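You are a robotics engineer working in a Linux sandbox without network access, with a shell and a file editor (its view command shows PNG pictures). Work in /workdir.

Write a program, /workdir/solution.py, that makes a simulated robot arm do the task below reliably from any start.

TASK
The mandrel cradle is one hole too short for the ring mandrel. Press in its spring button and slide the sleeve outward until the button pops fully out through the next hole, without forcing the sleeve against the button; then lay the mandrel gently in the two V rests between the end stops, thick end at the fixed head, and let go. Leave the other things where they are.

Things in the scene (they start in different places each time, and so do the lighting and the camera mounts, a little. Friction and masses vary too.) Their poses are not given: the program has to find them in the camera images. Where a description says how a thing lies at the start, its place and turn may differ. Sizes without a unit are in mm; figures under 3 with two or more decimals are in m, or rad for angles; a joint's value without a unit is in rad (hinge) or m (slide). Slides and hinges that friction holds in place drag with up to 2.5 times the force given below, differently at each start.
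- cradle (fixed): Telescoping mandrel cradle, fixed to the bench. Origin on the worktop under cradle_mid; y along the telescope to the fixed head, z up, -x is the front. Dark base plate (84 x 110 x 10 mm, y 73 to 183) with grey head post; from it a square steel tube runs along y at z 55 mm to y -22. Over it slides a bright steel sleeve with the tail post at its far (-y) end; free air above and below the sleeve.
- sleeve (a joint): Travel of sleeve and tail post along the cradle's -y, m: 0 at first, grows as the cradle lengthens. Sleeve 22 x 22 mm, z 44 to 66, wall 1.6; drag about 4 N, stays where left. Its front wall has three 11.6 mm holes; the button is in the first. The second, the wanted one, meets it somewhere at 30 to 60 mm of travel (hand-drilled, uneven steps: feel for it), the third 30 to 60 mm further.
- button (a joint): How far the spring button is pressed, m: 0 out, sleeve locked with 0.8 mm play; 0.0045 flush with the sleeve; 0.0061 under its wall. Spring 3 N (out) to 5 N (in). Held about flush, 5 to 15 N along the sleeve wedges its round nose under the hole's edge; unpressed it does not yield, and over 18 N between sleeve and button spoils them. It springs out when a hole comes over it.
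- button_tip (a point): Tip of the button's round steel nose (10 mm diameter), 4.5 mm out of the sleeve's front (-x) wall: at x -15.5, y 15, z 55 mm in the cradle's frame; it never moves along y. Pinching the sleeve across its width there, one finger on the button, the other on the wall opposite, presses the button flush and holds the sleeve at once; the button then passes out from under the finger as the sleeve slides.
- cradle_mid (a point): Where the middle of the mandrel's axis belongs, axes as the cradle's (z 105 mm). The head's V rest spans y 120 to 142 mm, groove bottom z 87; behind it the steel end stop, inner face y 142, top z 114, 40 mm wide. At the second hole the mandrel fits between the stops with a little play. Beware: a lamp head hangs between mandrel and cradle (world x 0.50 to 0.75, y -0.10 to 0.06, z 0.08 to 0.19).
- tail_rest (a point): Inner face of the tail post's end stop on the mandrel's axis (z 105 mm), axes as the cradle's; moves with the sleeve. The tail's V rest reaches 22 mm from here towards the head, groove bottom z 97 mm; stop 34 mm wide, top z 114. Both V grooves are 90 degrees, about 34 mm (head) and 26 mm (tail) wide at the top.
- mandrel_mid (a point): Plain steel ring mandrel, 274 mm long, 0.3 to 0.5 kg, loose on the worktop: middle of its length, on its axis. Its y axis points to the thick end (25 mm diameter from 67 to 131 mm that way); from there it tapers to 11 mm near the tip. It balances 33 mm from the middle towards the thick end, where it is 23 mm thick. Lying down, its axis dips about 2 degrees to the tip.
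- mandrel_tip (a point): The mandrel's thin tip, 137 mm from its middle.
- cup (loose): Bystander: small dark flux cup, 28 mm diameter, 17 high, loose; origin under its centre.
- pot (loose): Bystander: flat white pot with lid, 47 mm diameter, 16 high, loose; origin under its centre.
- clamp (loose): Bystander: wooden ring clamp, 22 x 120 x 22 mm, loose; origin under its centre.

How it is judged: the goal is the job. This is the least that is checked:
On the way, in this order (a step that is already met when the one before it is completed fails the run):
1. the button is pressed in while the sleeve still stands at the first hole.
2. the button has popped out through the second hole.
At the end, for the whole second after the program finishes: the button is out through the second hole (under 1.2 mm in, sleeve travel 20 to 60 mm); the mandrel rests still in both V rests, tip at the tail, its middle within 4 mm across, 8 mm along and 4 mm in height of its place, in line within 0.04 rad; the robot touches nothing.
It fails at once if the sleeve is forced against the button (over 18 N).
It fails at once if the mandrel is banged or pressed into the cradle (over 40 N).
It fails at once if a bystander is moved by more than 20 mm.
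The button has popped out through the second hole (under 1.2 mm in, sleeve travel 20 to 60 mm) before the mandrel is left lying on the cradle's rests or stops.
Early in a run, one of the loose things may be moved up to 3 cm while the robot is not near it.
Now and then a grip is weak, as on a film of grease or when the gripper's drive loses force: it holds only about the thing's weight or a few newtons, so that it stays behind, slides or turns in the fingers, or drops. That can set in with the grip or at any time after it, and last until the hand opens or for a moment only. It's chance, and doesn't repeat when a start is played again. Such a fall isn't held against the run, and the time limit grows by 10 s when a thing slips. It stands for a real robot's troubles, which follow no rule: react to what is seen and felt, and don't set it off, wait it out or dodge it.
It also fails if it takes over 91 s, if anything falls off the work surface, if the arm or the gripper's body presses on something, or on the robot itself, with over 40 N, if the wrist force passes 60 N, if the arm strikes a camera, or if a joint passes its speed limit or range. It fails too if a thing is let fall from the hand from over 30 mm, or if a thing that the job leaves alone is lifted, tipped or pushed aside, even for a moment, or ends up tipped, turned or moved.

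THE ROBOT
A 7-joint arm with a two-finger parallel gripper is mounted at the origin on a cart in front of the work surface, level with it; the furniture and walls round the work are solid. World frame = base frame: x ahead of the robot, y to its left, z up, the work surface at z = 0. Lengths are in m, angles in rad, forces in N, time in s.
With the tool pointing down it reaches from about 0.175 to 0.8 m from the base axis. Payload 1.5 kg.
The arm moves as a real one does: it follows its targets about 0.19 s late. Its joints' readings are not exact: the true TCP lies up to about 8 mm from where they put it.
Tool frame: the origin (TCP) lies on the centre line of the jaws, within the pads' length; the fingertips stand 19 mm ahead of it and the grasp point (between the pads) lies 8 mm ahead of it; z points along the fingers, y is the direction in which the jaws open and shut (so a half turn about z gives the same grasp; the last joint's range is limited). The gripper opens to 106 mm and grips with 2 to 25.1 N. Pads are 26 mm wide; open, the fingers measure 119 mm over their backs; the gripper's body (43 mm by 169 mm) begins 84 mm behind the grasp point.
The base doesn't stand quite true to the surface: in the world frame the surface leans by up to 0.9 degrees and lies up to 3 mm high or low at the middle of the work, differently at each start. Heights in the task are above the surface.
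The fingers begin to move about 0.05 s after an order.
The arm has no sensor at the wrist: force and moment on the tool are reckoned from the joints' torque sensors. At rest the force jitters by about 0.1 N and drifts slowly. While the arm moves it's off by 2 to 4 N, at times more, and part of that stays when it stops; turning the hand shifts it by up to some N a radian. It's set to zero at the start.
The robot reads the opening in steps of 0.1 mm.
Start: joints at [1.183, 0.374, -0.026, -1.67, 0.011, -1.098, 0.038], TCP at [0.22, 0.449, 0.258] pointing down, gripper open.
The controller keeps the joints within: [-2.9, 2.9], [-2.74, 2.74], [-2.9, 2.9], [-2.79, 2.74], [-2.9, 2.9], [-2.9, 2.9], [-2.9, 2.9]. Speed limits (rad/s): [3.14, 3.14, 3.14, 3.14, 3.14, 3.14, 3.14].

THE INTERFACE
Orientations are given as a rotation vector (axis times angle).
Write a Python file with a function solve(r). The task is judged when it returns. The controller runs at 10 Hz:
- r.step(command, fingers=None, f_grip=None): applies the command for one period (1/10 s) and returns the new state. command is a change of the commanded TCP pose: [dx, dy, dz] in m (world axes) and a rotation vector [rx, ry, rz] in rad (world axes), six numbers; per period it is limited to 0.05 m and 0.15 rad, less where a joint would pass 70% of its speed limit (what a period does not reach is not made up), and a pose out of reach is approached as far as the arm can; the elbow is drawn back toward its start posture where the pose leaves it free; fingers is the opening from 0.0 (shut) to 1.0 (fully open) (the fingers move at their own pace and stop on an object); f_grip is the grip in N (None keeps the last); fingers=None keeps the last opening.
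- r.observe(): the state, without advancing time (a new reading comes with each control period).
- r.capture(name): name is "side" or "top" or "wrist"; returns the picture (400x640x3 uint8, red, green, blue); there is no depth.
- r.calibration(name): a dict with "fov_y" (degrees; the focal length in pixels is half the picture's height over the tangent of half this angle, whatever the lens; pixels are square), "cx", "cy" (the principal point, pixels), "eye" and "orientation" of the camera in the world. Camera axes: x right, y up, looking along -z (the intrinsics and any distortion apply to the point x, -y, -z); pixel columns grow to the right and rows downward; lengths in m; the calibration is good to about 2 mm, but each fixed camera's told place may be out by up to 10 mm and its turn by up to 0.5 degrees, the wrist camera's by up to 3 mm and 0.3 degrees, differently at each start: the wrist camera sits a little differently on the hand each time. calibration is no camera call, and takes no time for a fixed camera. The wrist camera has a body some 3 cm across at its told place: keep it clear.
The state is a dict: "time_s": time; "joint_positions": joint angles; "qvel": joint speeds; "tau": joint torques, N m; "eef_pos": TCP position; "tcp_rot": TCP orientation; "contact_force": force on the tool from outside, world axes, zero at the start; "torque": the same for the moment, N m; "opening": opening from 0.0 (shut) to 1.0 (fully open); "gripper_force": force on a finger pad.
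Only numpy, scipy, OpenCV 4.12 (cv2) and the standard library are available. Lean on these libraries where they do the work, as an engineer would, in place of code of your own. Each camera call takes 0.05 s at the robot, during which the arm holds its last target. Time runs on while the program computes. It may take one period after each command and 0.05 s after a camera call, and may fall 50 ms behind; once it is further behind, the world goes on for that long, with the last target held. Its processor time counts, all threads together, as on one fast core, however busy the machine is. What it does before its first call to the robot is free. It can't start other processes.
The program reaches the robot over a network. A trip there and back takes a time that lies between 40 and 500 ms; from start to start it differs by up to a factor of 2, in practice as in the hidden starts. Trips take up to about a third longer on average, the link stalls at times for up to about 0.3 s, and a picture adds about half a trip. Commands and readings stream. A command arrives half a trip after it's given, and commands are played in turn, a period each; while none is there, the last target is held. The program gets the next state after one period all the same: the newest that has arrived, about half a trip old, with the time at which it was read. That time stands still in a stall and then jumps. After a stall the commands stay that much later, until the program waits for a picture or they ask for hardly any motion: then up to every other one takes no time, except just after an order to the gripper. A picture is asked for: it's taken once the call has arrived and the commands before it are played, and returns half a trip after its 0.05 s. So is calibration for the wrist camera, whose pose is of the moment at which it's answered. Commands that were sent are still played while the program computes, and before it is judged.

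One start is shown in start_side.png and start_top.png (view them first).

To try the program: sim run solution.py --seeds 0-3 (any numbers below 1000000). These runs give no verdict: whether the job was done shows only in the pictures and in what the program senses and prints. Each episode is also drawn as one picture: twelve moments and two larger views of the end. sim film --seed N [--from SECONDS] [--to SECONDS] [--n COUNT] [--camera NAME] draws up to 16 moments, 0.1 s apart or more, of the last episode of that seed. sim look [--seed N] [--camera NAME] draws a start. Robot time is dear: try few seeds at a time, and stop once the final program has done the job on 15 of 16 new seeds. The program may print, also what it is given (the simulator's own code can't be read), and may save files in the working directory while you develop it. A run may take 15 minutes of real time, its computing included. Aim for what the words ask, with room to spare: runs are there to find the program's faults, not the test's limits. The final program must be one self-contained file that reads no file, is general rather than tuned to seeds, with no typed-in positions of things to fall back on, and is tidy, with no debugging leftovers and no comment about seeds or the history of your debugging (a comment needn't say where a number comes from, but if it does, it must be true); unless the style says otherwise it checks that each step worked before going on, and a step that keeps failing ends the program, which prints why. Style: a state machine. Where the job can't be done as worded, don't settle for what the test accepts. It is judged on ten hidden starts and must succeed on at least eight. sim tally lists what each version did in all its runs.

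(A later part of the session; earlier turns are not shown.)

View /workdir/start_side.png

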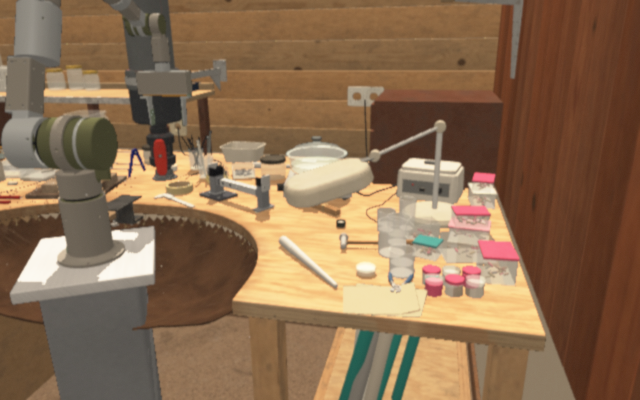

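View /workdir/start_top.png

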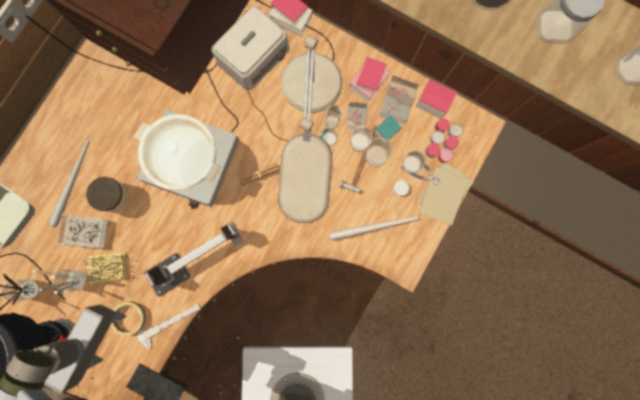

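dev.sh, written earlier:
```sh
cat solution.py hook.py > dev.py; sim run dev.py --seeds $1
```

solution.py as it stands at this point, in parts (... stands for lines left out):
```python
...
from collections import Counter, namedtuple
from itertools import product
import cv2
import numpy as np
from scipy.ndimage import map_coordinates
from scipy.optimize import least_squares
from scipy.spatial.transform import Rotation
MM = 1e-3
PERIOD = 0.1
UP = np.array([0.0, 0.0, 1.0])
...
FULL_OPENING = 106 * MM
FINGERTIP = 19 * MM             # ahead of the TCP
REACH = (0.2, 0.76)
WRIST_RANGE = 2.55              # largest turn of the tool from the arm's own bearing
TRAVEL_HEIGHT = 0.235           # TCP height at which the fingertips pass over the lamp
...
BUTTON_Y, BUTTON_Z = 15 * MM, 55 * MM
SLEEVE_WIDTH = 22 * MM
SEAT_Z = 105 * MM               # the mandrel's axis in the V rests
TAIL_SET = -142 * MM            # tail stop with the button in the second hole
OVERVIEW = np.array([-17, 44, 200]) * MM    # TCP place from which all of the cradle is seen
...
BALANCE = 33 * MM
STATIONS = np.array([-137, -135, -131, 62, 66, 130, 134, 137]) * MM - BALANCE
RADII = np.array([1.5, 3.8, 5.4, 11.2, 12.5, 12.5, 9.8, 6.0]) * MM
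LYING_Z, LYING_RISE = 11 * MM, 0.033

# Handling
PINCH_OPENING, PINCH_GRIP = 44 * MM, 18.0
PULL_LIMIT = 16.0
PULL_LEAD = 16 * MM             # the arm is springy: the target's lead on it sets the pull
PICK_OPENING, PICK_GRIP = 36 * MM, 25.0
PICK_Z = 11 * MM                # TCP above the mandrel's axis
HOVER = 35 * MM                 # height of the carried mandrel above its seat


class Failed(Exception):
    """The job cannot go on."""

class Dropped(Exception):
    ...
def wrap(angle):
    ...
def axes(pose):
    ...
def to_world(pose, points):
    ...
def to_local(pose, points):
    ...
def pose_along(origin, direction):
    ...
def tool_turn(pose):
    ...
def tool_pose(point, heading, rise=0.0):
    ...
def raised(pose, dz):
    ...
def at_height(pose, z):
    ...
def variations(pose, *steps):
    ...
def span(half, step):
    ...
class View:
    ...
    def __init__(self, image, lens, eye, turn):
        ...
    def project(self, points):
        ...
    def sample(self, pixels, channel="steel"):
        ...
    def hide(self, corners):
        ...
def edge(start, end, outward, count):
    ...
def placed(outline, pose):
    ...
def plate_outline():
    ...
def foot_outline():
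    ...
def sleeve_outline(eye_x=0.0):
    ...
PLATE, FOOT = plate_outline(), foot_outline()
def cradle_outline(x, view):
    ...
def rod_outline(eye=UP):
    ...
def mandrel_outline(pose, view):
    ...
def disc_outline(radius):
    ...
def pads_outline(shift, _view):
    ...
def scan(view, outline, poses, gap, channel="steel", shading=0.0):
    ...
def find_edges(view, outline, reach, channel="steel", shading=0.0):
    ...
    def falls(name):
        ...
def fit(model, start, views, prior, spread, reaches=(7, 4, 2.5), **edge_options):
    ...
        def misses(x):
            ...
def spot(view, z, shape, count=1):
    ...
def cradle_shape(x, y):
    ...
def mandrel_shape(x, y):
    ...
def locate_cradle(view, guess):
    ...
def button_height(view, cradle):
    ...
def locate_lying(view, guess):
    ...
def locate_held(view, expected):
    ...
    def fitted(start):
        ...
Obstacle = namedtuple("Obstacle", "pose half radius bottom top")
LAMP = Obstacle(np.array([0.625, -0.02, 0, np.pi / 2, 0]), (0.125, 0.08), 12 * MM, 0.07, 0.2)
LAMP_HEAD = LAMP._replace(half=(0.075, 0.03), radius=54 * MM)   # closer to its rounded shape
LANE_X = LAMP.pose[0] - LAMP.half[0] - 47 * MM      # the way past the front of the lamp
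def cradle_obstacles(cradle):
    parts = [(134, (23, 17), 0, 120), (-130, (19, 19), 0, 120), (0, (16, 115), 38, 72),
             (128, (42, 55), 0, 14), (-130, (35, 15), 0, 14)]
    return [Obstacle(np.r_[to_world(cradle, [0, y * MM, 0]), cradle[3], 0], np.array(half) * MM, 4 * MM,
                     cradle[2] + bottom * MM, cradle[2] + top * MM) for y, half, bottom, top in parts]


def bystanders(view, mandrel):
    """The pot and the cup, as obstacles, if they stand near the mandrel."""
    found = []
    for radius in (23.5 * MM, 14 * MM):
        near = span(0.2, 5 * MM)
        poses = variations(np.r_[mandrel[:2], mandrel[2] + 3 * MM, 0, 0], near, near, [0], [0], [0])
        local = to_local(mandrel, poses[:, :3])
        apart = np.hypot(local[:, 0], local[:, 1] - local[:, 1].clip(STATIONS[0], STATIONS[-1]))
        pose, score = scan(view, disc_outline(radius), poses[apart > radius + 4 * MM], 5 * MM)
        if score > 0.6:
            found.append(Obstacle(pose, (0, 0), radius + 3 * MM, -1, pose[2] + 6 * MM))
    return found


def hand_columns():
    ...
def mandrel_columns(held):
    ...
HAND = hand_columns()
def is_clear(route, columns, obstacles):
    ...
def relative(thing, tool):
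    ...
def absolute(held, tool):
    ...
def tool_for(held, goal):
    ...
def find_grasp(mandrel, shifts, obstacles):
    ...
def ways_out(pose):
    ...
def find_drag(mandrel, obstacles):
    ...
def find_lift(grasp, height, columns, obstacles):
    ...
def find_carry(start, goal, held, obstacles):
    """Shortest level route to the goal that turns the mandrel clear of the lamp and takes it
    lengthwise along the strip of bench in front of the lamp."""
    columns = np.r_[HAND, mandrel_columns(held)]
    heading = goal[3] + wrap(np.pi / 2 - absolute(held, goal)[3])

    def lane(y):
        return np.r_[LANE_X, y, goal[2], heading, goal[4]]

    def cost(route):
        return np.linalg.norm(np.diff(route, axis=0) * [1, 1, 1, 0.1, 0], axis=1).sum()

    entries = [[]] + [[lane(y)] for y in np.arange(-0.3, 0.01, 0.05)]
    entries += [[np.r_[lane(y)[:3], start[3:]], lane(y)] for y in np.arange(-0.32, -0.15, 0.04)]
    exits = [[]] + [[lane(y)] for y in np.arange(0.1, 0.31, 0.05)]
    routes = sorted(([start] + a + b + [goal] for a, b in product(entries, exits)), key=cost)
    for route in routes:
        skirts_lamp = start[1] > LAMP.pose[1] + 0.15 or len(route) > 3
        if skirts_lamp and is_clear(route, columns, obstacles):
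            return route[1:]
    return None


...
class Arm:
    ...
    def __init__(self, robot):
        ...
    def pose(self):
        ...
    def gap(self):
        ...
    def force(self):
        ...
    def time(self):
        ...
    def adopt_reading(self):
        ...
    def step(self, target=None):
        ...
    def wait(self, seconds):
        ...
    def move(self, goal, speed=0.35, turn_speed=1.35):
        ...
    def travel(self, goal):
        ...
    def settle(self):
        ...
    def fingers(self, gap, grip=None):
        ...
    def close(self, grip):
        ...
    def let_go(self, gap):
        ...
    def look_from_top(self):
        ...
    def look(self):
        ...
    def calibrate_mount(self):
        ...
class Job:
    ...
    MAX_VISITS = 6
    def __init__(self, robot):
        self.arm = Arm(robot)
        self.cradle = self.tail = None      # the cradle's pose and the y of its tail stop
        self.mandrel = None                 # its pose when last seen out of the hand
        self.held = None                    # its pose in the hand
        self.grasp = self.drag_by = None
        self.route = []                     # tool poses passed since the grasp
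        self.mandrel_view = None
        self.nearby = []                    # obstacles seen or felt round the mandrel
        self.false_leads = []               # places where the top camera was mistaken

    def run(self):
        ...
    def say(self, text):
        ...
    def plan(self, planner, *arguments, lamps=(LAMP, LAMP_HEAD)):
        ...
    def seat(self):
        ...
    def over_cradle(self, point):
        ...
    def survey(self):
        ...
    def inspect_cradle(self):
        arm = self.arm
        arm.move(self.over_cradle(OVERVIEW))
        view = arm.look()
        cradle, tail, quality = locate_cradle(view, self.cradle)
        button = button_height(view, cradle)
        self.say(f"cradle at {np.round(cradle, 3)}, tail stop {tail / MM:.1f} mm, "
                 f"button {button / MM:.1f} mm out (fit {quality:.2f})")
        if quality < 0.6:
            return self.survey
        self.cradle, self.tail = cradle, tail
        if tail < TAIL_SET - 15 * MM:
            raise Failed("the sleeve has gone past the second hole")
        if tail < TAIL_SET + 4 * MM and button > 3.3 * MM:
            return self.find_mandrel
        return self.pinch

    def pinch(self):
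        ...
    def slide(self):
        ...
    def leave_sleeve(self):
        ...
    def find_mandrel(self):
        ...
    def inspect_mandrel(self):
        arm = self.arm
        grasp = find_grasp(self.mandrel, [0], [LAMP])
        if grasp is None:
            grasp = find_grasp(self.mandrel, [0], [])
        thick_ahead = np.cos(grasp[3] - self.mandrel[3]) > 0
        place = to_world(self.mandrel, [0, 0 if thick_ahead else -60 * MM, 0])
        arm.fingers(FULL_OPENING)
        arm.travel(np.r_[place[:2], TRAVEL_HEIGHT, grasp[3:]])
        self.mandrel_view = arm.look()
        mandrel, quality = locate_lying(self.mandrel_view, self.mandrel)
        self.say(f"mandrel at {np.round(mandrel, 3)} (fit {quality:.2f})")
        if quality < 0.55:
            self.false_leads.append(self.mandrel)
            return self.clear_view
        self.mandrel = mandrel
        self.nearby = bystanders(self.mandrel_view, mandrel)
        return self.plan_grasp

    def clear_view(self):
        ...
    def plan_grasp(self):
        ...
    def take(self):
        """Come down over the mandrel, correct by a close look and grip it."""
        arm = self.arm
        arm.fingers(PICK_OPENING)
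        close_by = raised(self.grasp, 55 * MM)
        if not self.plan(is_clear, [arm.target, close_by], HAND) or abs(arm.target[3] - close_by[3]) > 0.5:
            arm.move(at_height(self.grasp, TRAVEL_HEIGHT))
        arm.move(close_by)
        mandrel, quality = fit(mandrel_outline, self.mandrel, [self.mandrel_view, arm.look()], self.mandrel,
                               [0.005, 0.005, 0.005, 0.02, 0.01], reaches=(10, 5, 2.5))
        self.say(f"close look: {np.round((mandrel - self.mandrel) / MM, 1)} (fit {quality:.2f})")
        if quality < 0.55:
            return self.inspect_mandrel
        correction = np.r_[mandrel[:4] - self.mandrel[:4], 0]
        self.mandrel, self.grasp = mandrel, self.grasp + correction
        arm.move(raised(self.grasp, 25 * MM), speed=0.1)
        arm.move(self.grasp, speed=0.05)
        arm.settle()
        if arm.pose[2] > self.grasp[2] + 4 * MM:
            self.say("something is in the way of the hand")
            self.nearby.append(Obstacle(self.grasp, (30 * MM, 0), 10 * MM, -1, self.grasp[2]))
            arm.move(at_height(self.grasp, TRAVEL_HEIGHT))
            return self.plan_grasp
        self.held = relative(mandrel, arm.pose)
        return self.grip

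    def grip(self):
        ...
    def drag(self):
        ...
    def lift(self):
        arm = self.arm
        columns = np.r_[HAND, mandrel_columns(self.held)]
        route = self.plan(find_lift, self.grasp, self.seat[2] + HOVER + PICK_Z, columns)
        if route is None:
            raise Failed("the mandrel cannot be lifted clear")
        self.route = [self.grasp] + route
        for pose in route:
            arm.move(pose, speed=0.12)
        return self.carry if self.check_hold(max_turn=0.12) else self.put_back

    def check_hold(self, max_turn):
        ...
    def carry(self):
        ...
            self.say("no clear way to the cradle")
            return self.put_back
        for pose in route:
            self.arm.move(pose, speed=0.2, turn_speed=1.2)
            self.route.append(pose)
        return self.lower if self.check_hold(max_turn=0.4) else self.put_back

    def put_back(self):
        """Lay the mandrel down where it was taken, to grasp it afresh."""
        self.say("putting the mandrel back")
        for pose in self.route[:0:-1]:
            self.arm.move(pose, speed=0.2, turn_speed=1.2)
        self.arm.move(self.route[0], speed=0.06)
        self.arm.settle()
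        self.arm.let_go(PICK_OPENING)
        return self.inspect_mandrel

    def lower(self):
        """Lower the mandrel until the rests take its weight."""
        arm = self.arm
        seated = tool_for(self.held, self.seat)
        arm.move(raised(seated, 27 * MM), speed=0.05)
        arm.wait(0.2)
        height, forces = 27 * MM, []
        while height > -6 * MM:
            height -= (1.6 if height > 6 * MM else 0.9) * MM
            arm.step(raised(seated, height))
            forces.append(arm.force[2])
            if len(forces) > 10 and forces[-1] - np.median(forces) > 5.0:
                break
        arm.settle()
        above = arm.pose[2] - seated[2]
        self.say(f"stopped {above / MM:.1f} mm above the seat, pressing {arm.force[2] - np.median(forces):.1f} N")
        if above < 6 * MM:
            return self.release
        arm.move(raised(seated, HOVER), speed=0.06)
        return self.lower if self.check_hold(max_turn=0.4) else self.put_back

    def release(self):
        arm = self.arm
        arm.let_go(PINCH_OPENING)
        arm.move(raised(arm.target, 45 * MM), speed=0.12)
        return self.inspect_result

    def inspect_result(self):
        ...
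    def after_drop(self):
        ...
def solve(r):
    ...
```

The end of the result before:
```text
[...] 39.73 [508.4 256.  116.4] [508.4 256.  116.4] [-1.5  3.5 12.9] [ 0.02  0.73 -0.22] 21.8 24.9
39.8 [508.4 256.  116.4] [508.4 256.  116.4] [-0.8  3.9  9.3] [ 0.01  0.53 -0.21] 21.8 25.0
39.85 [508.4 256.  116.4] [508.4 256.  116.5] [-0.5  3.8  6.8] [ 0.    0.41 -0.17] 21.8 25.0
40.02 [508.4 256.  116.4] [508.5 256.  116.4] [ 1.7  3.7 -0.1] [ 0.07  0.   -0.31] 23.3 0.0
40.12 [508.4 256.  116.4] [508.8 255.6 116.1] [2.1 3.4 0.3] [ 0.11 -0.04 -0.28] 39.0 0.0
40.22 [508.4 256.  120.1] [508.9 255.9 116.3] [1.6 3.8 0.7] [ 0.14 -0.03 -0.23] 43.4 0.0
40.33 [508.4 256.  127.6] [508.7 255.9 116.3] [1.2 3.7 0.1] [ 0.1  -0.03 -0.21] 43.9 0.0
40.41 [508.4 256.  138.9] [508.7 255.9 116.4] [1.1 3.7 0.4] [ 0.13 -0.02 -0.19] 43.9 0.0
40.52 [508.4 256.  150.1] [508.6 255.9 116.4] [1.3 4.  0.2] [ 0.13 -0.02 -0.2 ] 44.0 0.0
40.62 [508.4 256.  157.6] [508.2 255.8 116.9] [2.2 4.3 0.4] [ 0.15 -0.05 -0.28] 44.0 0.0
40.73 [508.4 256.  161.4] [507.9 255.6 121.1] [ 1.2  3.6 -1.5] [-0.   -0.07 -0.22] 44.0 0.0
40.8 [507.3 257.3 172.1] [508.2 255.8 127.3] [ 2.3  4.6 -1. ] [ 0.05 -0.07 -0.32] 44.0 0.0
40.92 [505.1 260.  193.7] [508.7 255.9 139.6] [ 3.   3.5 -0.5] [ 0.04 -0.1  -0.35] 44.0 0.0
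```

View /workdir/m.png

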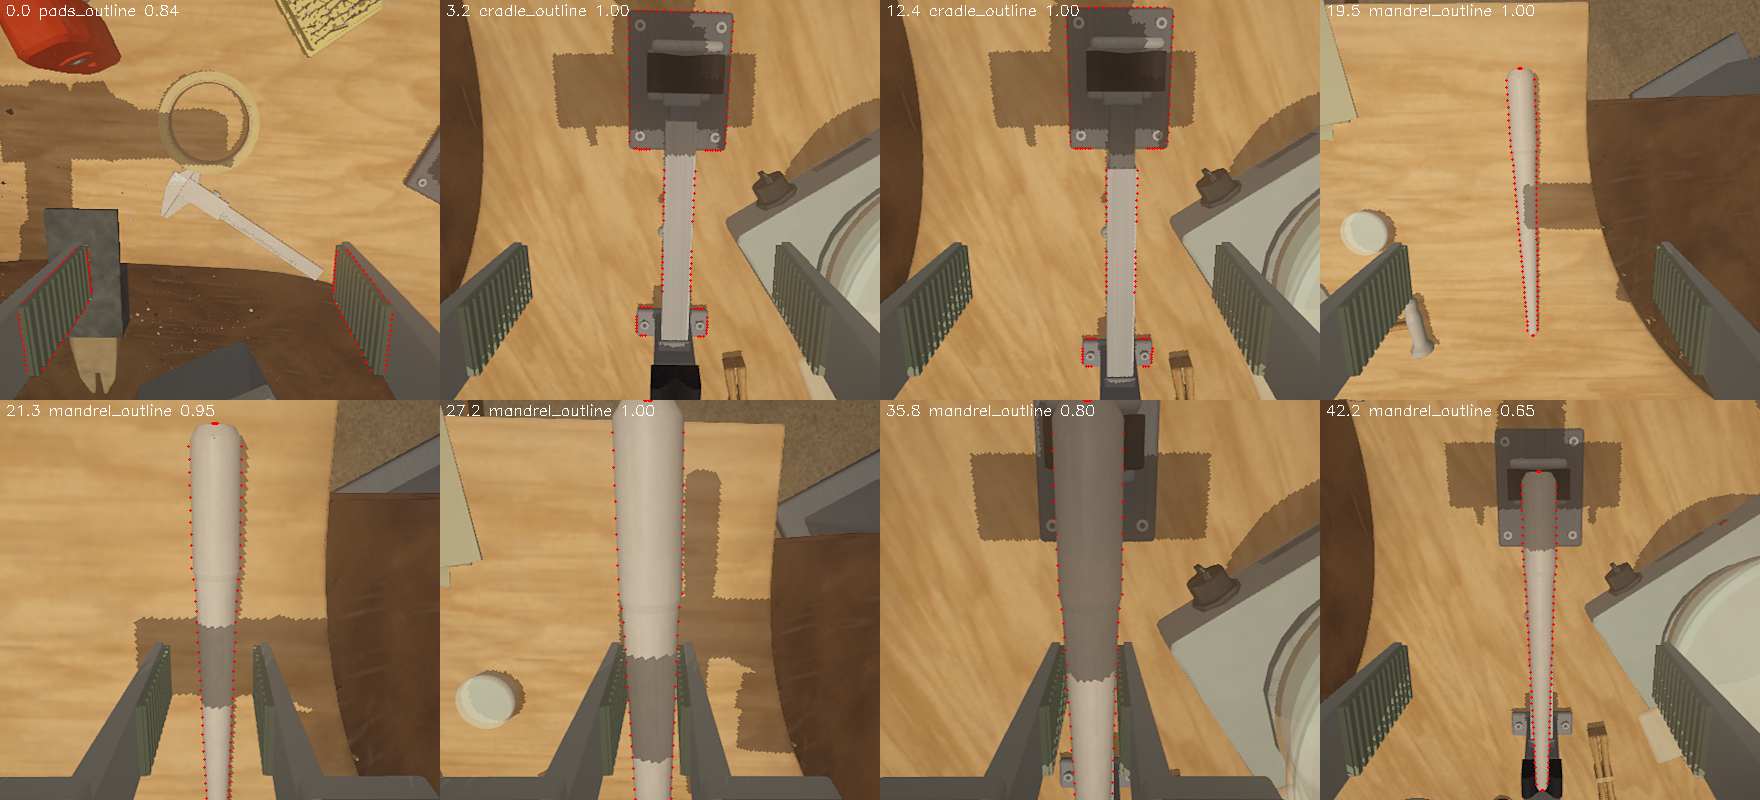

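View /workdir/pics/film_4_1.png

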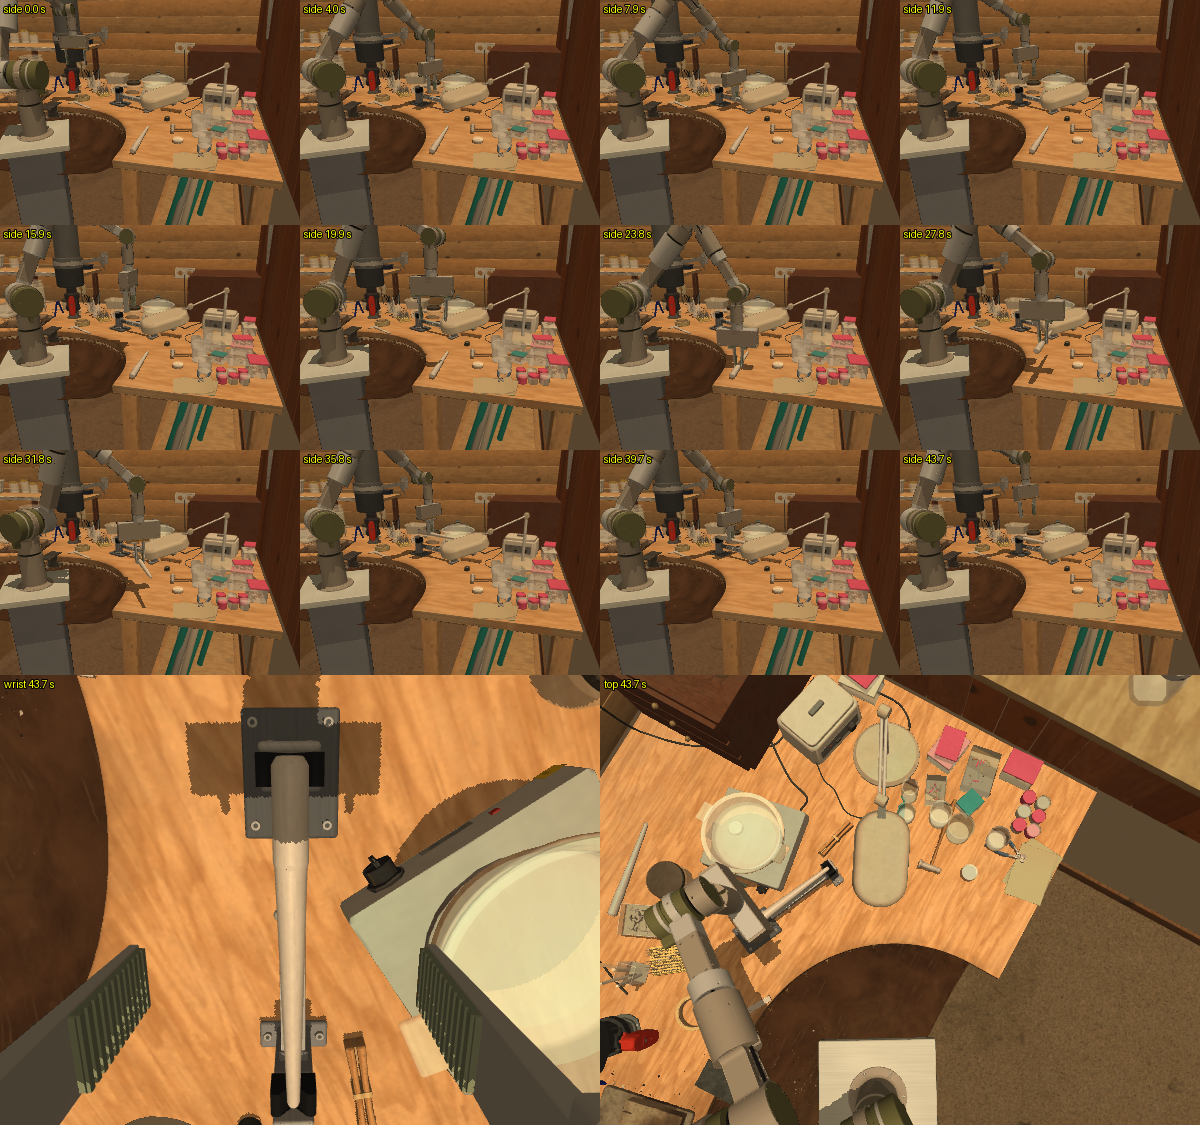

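```bash
cd /workdir; python3 - <<'E'
s=open('solution.py').read()
def rep(a,b):
    global s
    assert s.count(a)>=1,a
    s=s.replace(a,b)
def between(a,b,new):
    global s
    i=s.index(a); j=s.index(b,i); s=s[:i]+new+s[j:]
rep("PICK_Z = 11 * MM ","PICK_Z = 10 * MM ")
rep('''        mandrel, quality = fit(mandrel_outline, self.mandrel, [self.mandrel_view, arm.look()], self.mandrel,
                               [0.005, 0.005, 0.005, 0.02, 0.01], reaches=(10, 5, 2.5))
''','''        mandrel, quality = fit(mandrel_outline, self.mandrel, [arm.look()], self.mandrel,
                               [0.005, 0.005, 0.0003, 0.02, 0.002], reaches=(10, 5, 2.5),
                               shading=0.3 if self.mandrel[2] > 0.03 else 0.0)
''')
rep('''        self.mandrel_view = arm.look()
        mandrel, quality = locate_lying(self.mandrel_view, self.mandrel)''','''        view = arm.look()
        mandrel, quality = locate_lying(view, self.mandrel)''')
rep("bystanders(self.mandrel_view, mandrel)","bystanders(view, mandrel)")
rep("        self.mandrel_view = None\n","")
between("        return self.carry if self.check_hold(max_turn=0.12)","    def put_back",'''        return self.carry if self.check_hold(max_turn=0.15) else self.put_back

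    def check_hold(self, max_turn):
        """See how the mandrel sits in the fingers; False if it has shifted too far."""
        view = self.arm.look()
        tool = self.arm.pose
        mandrel, quality = locate_held(view, absolute(self.held, tool))
        held = relative(mandrel, tool)
        slid, turned = np.linalg.norm(held[:3] - self.held[:3]), abs(held[4] - self.held[4])
        self.say(f"in the hand: {np.round(held[:3] / MM, 1)} mm, rise {held[4]:.3f}, was {np.round(self.held[:3] / MM, 1)} {self.held[4]:.3f}, gap {self.arm.gap / MM:.1f} (fit {quality:.2f})")
        if quality < 0.5:
            return False
        if slid > 4 * MM or turned > 0.05:      # less than this is within what a picture can tell
            self.held = held
        return turned < max_turn

    def carry(self):
        arm = self.arm
        goal = tool_for(self.held, raised(self.seat, HOVER))
        levelled = relative(raised(self.seat, HOVER), goal * [1, 1, 1, 1, 0])
        start = np.r_[arm.target[:2], goal[2], arm.target[3], goal[4]]
        route = self.plan(find_carry, start, goal, levelled)
        if route is None:
            self.say("no clear way to the cradle")
            return self.put_back
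        for pose in [start] + route:
            arm.move(pose, speed=0.2, turn_speed=1.2)
            self.route.append(pose)
        return self.lower if self.check_hold(max_turn=0.45) else self.put_back

''')
rep("wrap(np.pi / 2 - absolute(held, goal)[3])","wrap(np.pi / 2 - absolute(held, goal * [1, 1, 1, 1, 0])[3])")
between("        height, forces = 27 * MM, []","    def release",'''        height, forces = 27 * MM, []
        while height > -9 * MM:
            height -= np.clip(0.15 * (height - 2 * MM), 0.22 * MM, 1.5 * MM)
            arm.step(raised(seated, height))
            forces.append(arm.force[2])
            if len(forces) > 10 and forces[-1] - np.median(forces) > 3.5:
                break
        arm.settle()
        above = arm.pose[2] - seated[2]
        self.say(f"stopped {above / MM:.1f} mm above the seat, pressing {arm.force[2] - np.median(forces):.1f} N")
        if above < 7 * MM:
            return self.release
        arm.move(raised(seated, HOVER), speed=0.06)
        return self.lower if self.check_hold(max_turn=0.45) else self.put_back

''')
open('solution.py','w').write(s)
E
bash dev.sh 2-4; bash dev.sh 22
```

```text
seed 2: stopped at 45.08 s: the arm or the gripper's body pressed on something with over 40 N (gripper body/arm wrist3 on dust_valve_c1) (45.08 s, 1.32 s of it while the program computed)
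  peaks (forces smoothed over 0.04 s; joint_speed as a share of its limit): {'wrist_N': 41.18, 'joint_speed': 0.95}
  printed:
      0.2 s  pads seen [-3.4  0.6 -1.9] mm from where they were expected (fit 0.93)
      3.3 s  cradle at [4.260e-01 2.210e-01 1.000e-03 1.951e+00 1.000e-02], tail stop -107.8 mm, button 4.2 mm out (fit 1.00)
      6.4 s  pinched 22.0 mm with 18 N
     10.0 s  the sleeve is caught after 33.9 mm; drag 7.9 N, greatest pull 13.8 N
     12.9 s  cradle at [ 0.425  0.221 -0.     1.951  0.016], tail stop -143.0 mm, button 4.4 mm out (fit 1.00)
     19.3 s  mandrel at [ 0.545 -0.291  0.006 -1.312  0.019] (fit 0.99)
     21.0 s  close look: [-0.8 -1.9 -0.  -2.7 -1.2] (fit 0.99)
     24.1 s  gripped 21.9 mm with 25 N
     26.7 s  in the hand: [  0.2   0.2 -10.5] mm, rise -0.002, was [ 0.   0.2 -9.6] 0.018, gap 21.9 (fit 1.00)
     34.3 s  in the hand: [ 0.2  7.2 -7.4] mm, rise -0.052, was [ 0.   0.2 -9.6] 0.018, gap 21.9 (fit 0.67)
     38.6 s  stopped 2.7 mm above the seat, pressing 11.5 N
     41.6 s  the mandrel lies [0.3 0.4 7.4] mm from its seat, 0.295 rad askew (fit 0.78)
    /workdir/d/run_1799214739_1905.pkl
seed 3: stopped at 43.18 s: the arm or the gripper's body pressed on something with over 40 N (arm wrist1 on dust_valve_c0) (43.18 s, 1.33 s of it while the program computed)
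  peaks (forces smoothed over 0.04 s; joint_speed as a share of its limit): {'wrist_N': 25.4, 'joint_speed': 0.87}
  printed:
      0.1 s  pads seen [-1.   0.4 -3.6] mm from where they were expected (fit 0.99)
      3.0 s  cradle at [ 4.120e-01  2.690e-01 -5.000e-03  2.101e+00  2.000e-03], tail stop -108.1 mm, button 4.2 mm out (fit 1.00)
      5.9 s  pinched 22.1 mm with 18 N
      9.1 s  the sleeve is caught after 34.5 mm; drag 5.3 N, greatest pull 11.1 N
     12.0 s  cradle at [ 4.110e-01  2.690e-01 -5.000e-03  2.101e+00  2.000e-03], tail stop -142.6 mm, button 3.9 mm out (fit 1.00)
     18.9 s  mandrel at [ 0.496 -0.169  0.008  1.254  0.027] (fit 1.00)
     20.7 s  close look: [-1.4  0.9 -0.1 -3.8 -0.3] (fit 0.99)
     23.6 s  gripped 21.9 mm with 25 N
     27.1 s  in the hand: [  0.3   0.1 -10.2] mm, rise 0.047, was [ 0.   0.1 -9.6] 0.027, gap 21.8 (fit 0.97)
     32.1 s  in the hand: [-0.1  0.1 -8.9] mm, rise 0.025, was [ 0.   0.1 -9.6] 0.027, gap 21.8 (fit 0.94)
     36.3 s  stopped 2.7 mm above the seat, pressing 11.4 N
     39.3 s  the mandrel lies [  1.5 -23.4   4.5] mm from its seat, 0.557 rad askew (fit 0.66)
    /workdir/d/run_1799214736_1906.pkl
seed 4: stopped at 62.62 s: the arm or the gripper's body pressed on something with over 40 N (arm wrist2 on dust_valve_c0) (62.62 s, 2.47 s of it while the program computed)
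  peaks (forces smoothed over 0.04 s; joint_speed as a share of its limit): {'wrist_N': 20.85, 'joint_speed': 1.04}
  printed:
      0.1 s  pads seen [-0.7  0.3 -0.1] mm from where they were expected (fit 0.71)
      3.1 s  cradle at [4.780e-01 2.680e-01 1.000e-03 1.953e+00 3.000e-03], tail stop -108.4 mm, button 4.2 mm out (fit 1.00)
      6.3 s  pinched 22.1 mm with 18 N
     10.1 s  the sleeve is caught after 34.0 mm; drag 6.3 N, greatest pull 10.7 N
     13.1 s  cradle at [0.478 0.269 0.    1.954 0.003], tail stop -142.5 mm, button 4.3 mm out (fit 1.00)
     16.7 s  mandrel at [ 0.519 -0.163  0.011  2.009  0.03 ] (fit 1.00)
     21.3 s  close look: [-0.4 -1.3  0.1 -2.1 -0.7] (fit 1.00)
     24.0 s  gripped 21.0 mm with 26 N
     24.0 s  drawing the mandrel out to where it can be grasped
     28.9 s  mandrel at [ 0.513 -0.177  0.014  2.011  0.029] (fit 1.00)
     30.6 s  close look: [-2.  -0.3 -0.1 -2.1 -0.6] (fit 1.00)
     33.4 s  gripped 21.8 mm with 25 N
     36.4 s  in the hand: [  0.2   0.2 -10.3] mm, rise 0.025, was [ 0.   0.2 -9.9] 0.028, gap 21.8 (fit 1.00)
     41.2 s  in the hand: [ -0.    0.3 -11.8] mm, rise -0.048, was [ 0.   0.2 -9.9] 0.028, gap 21.8 (fit 0.91)
     47.0 s  stopped -0.9 mm above the seat, pressing 9.7 N
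     50.0 s  the mandrel lies [ 0.7 -1.  26.1] mm from its seat, 0.240 rad askew (fit 0.71)
     55.7 s  mandrel at [ 0.242  0.325 -0.135  5.191  0.031] (fit 0.42)
     59.6 s  mandrel at [0.026 0.352 0.008 1.686 0.033] (fit 0.10)
    /workdir/d/run_1799214756_1909.pkl
seed 2 drawn, picture: /workdir/pics/film_7_2.png
seed 3 drawn, picture: /workdir/pics/film_7_3.png
seed 4 drawn, picture: /workdir/pics/film_7_4.png
3 run
seed 22: stopped at 27.62 s: joint 7 passed its speed limit (27.62 s, 1.7 s of it while the program computed)
  peaks (forces smoothed over 0.04 s; joint_speed as a share of its limit): {'wrist_N': 13.48, 'joint_speed': 1.12}
  printed:
      0.1 s  pads seen [-2.3  0.7 -1.4] mm from where they were expected (fit 0.81)
      2.9 s  cradle at [ 0.478  0.286 -0.004  2.125  0.007], tail stop -108.0 mm, button 4.2 mm out (fit 1.00)
      6.0 s  pinched 22.0 mm with 18 N
      9.5 s  the sleeve is caught after 34.1 mm; drag 7.9 N, greatest pull 11.3 N
     12.4 s  cradle at [ 0.477  0.286 -0.005  2.125  0.007], tail stop -142.5 mm, button 4.1 mm out (fit 1.00)
     15.8 s  mandrel at [ 0.537 -0.068  0.012  1.681  0.035] (fit 0.52)
     23.2 s  mandrel at [ 0.544 -0.144 -0.002  1.691  0.236] (fit 0.39)
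    /workdir/d/run_1799214780_1957.pkl
seed 22 drawn, picture: /workdir/pics/film_8_22.png
1 run
```

```bash
cd /workdir; python3 - <<'E'
import subprocess,cv2,numpy as np
ims=[]
for f in ('1799214739_1905','1799214736_1906','1799214756_1909','1799214780_1957'):
    subprocess.run(['python3','show.py',f'd/run_{f}.pkl']); ims.append(cv2.imread('m.png'))
cv2.imwrite('m.png',np.vstack([ims[0][400:],ims[1][400:],ims[2][400:1200]])); cv2.imwrite('m2.png',ims[3])
E
```

View /workdir/m.png

View /workdir/m2.png

View /workdir/pics/film_8_22.png

View /workdir/pics/film_7_2.png

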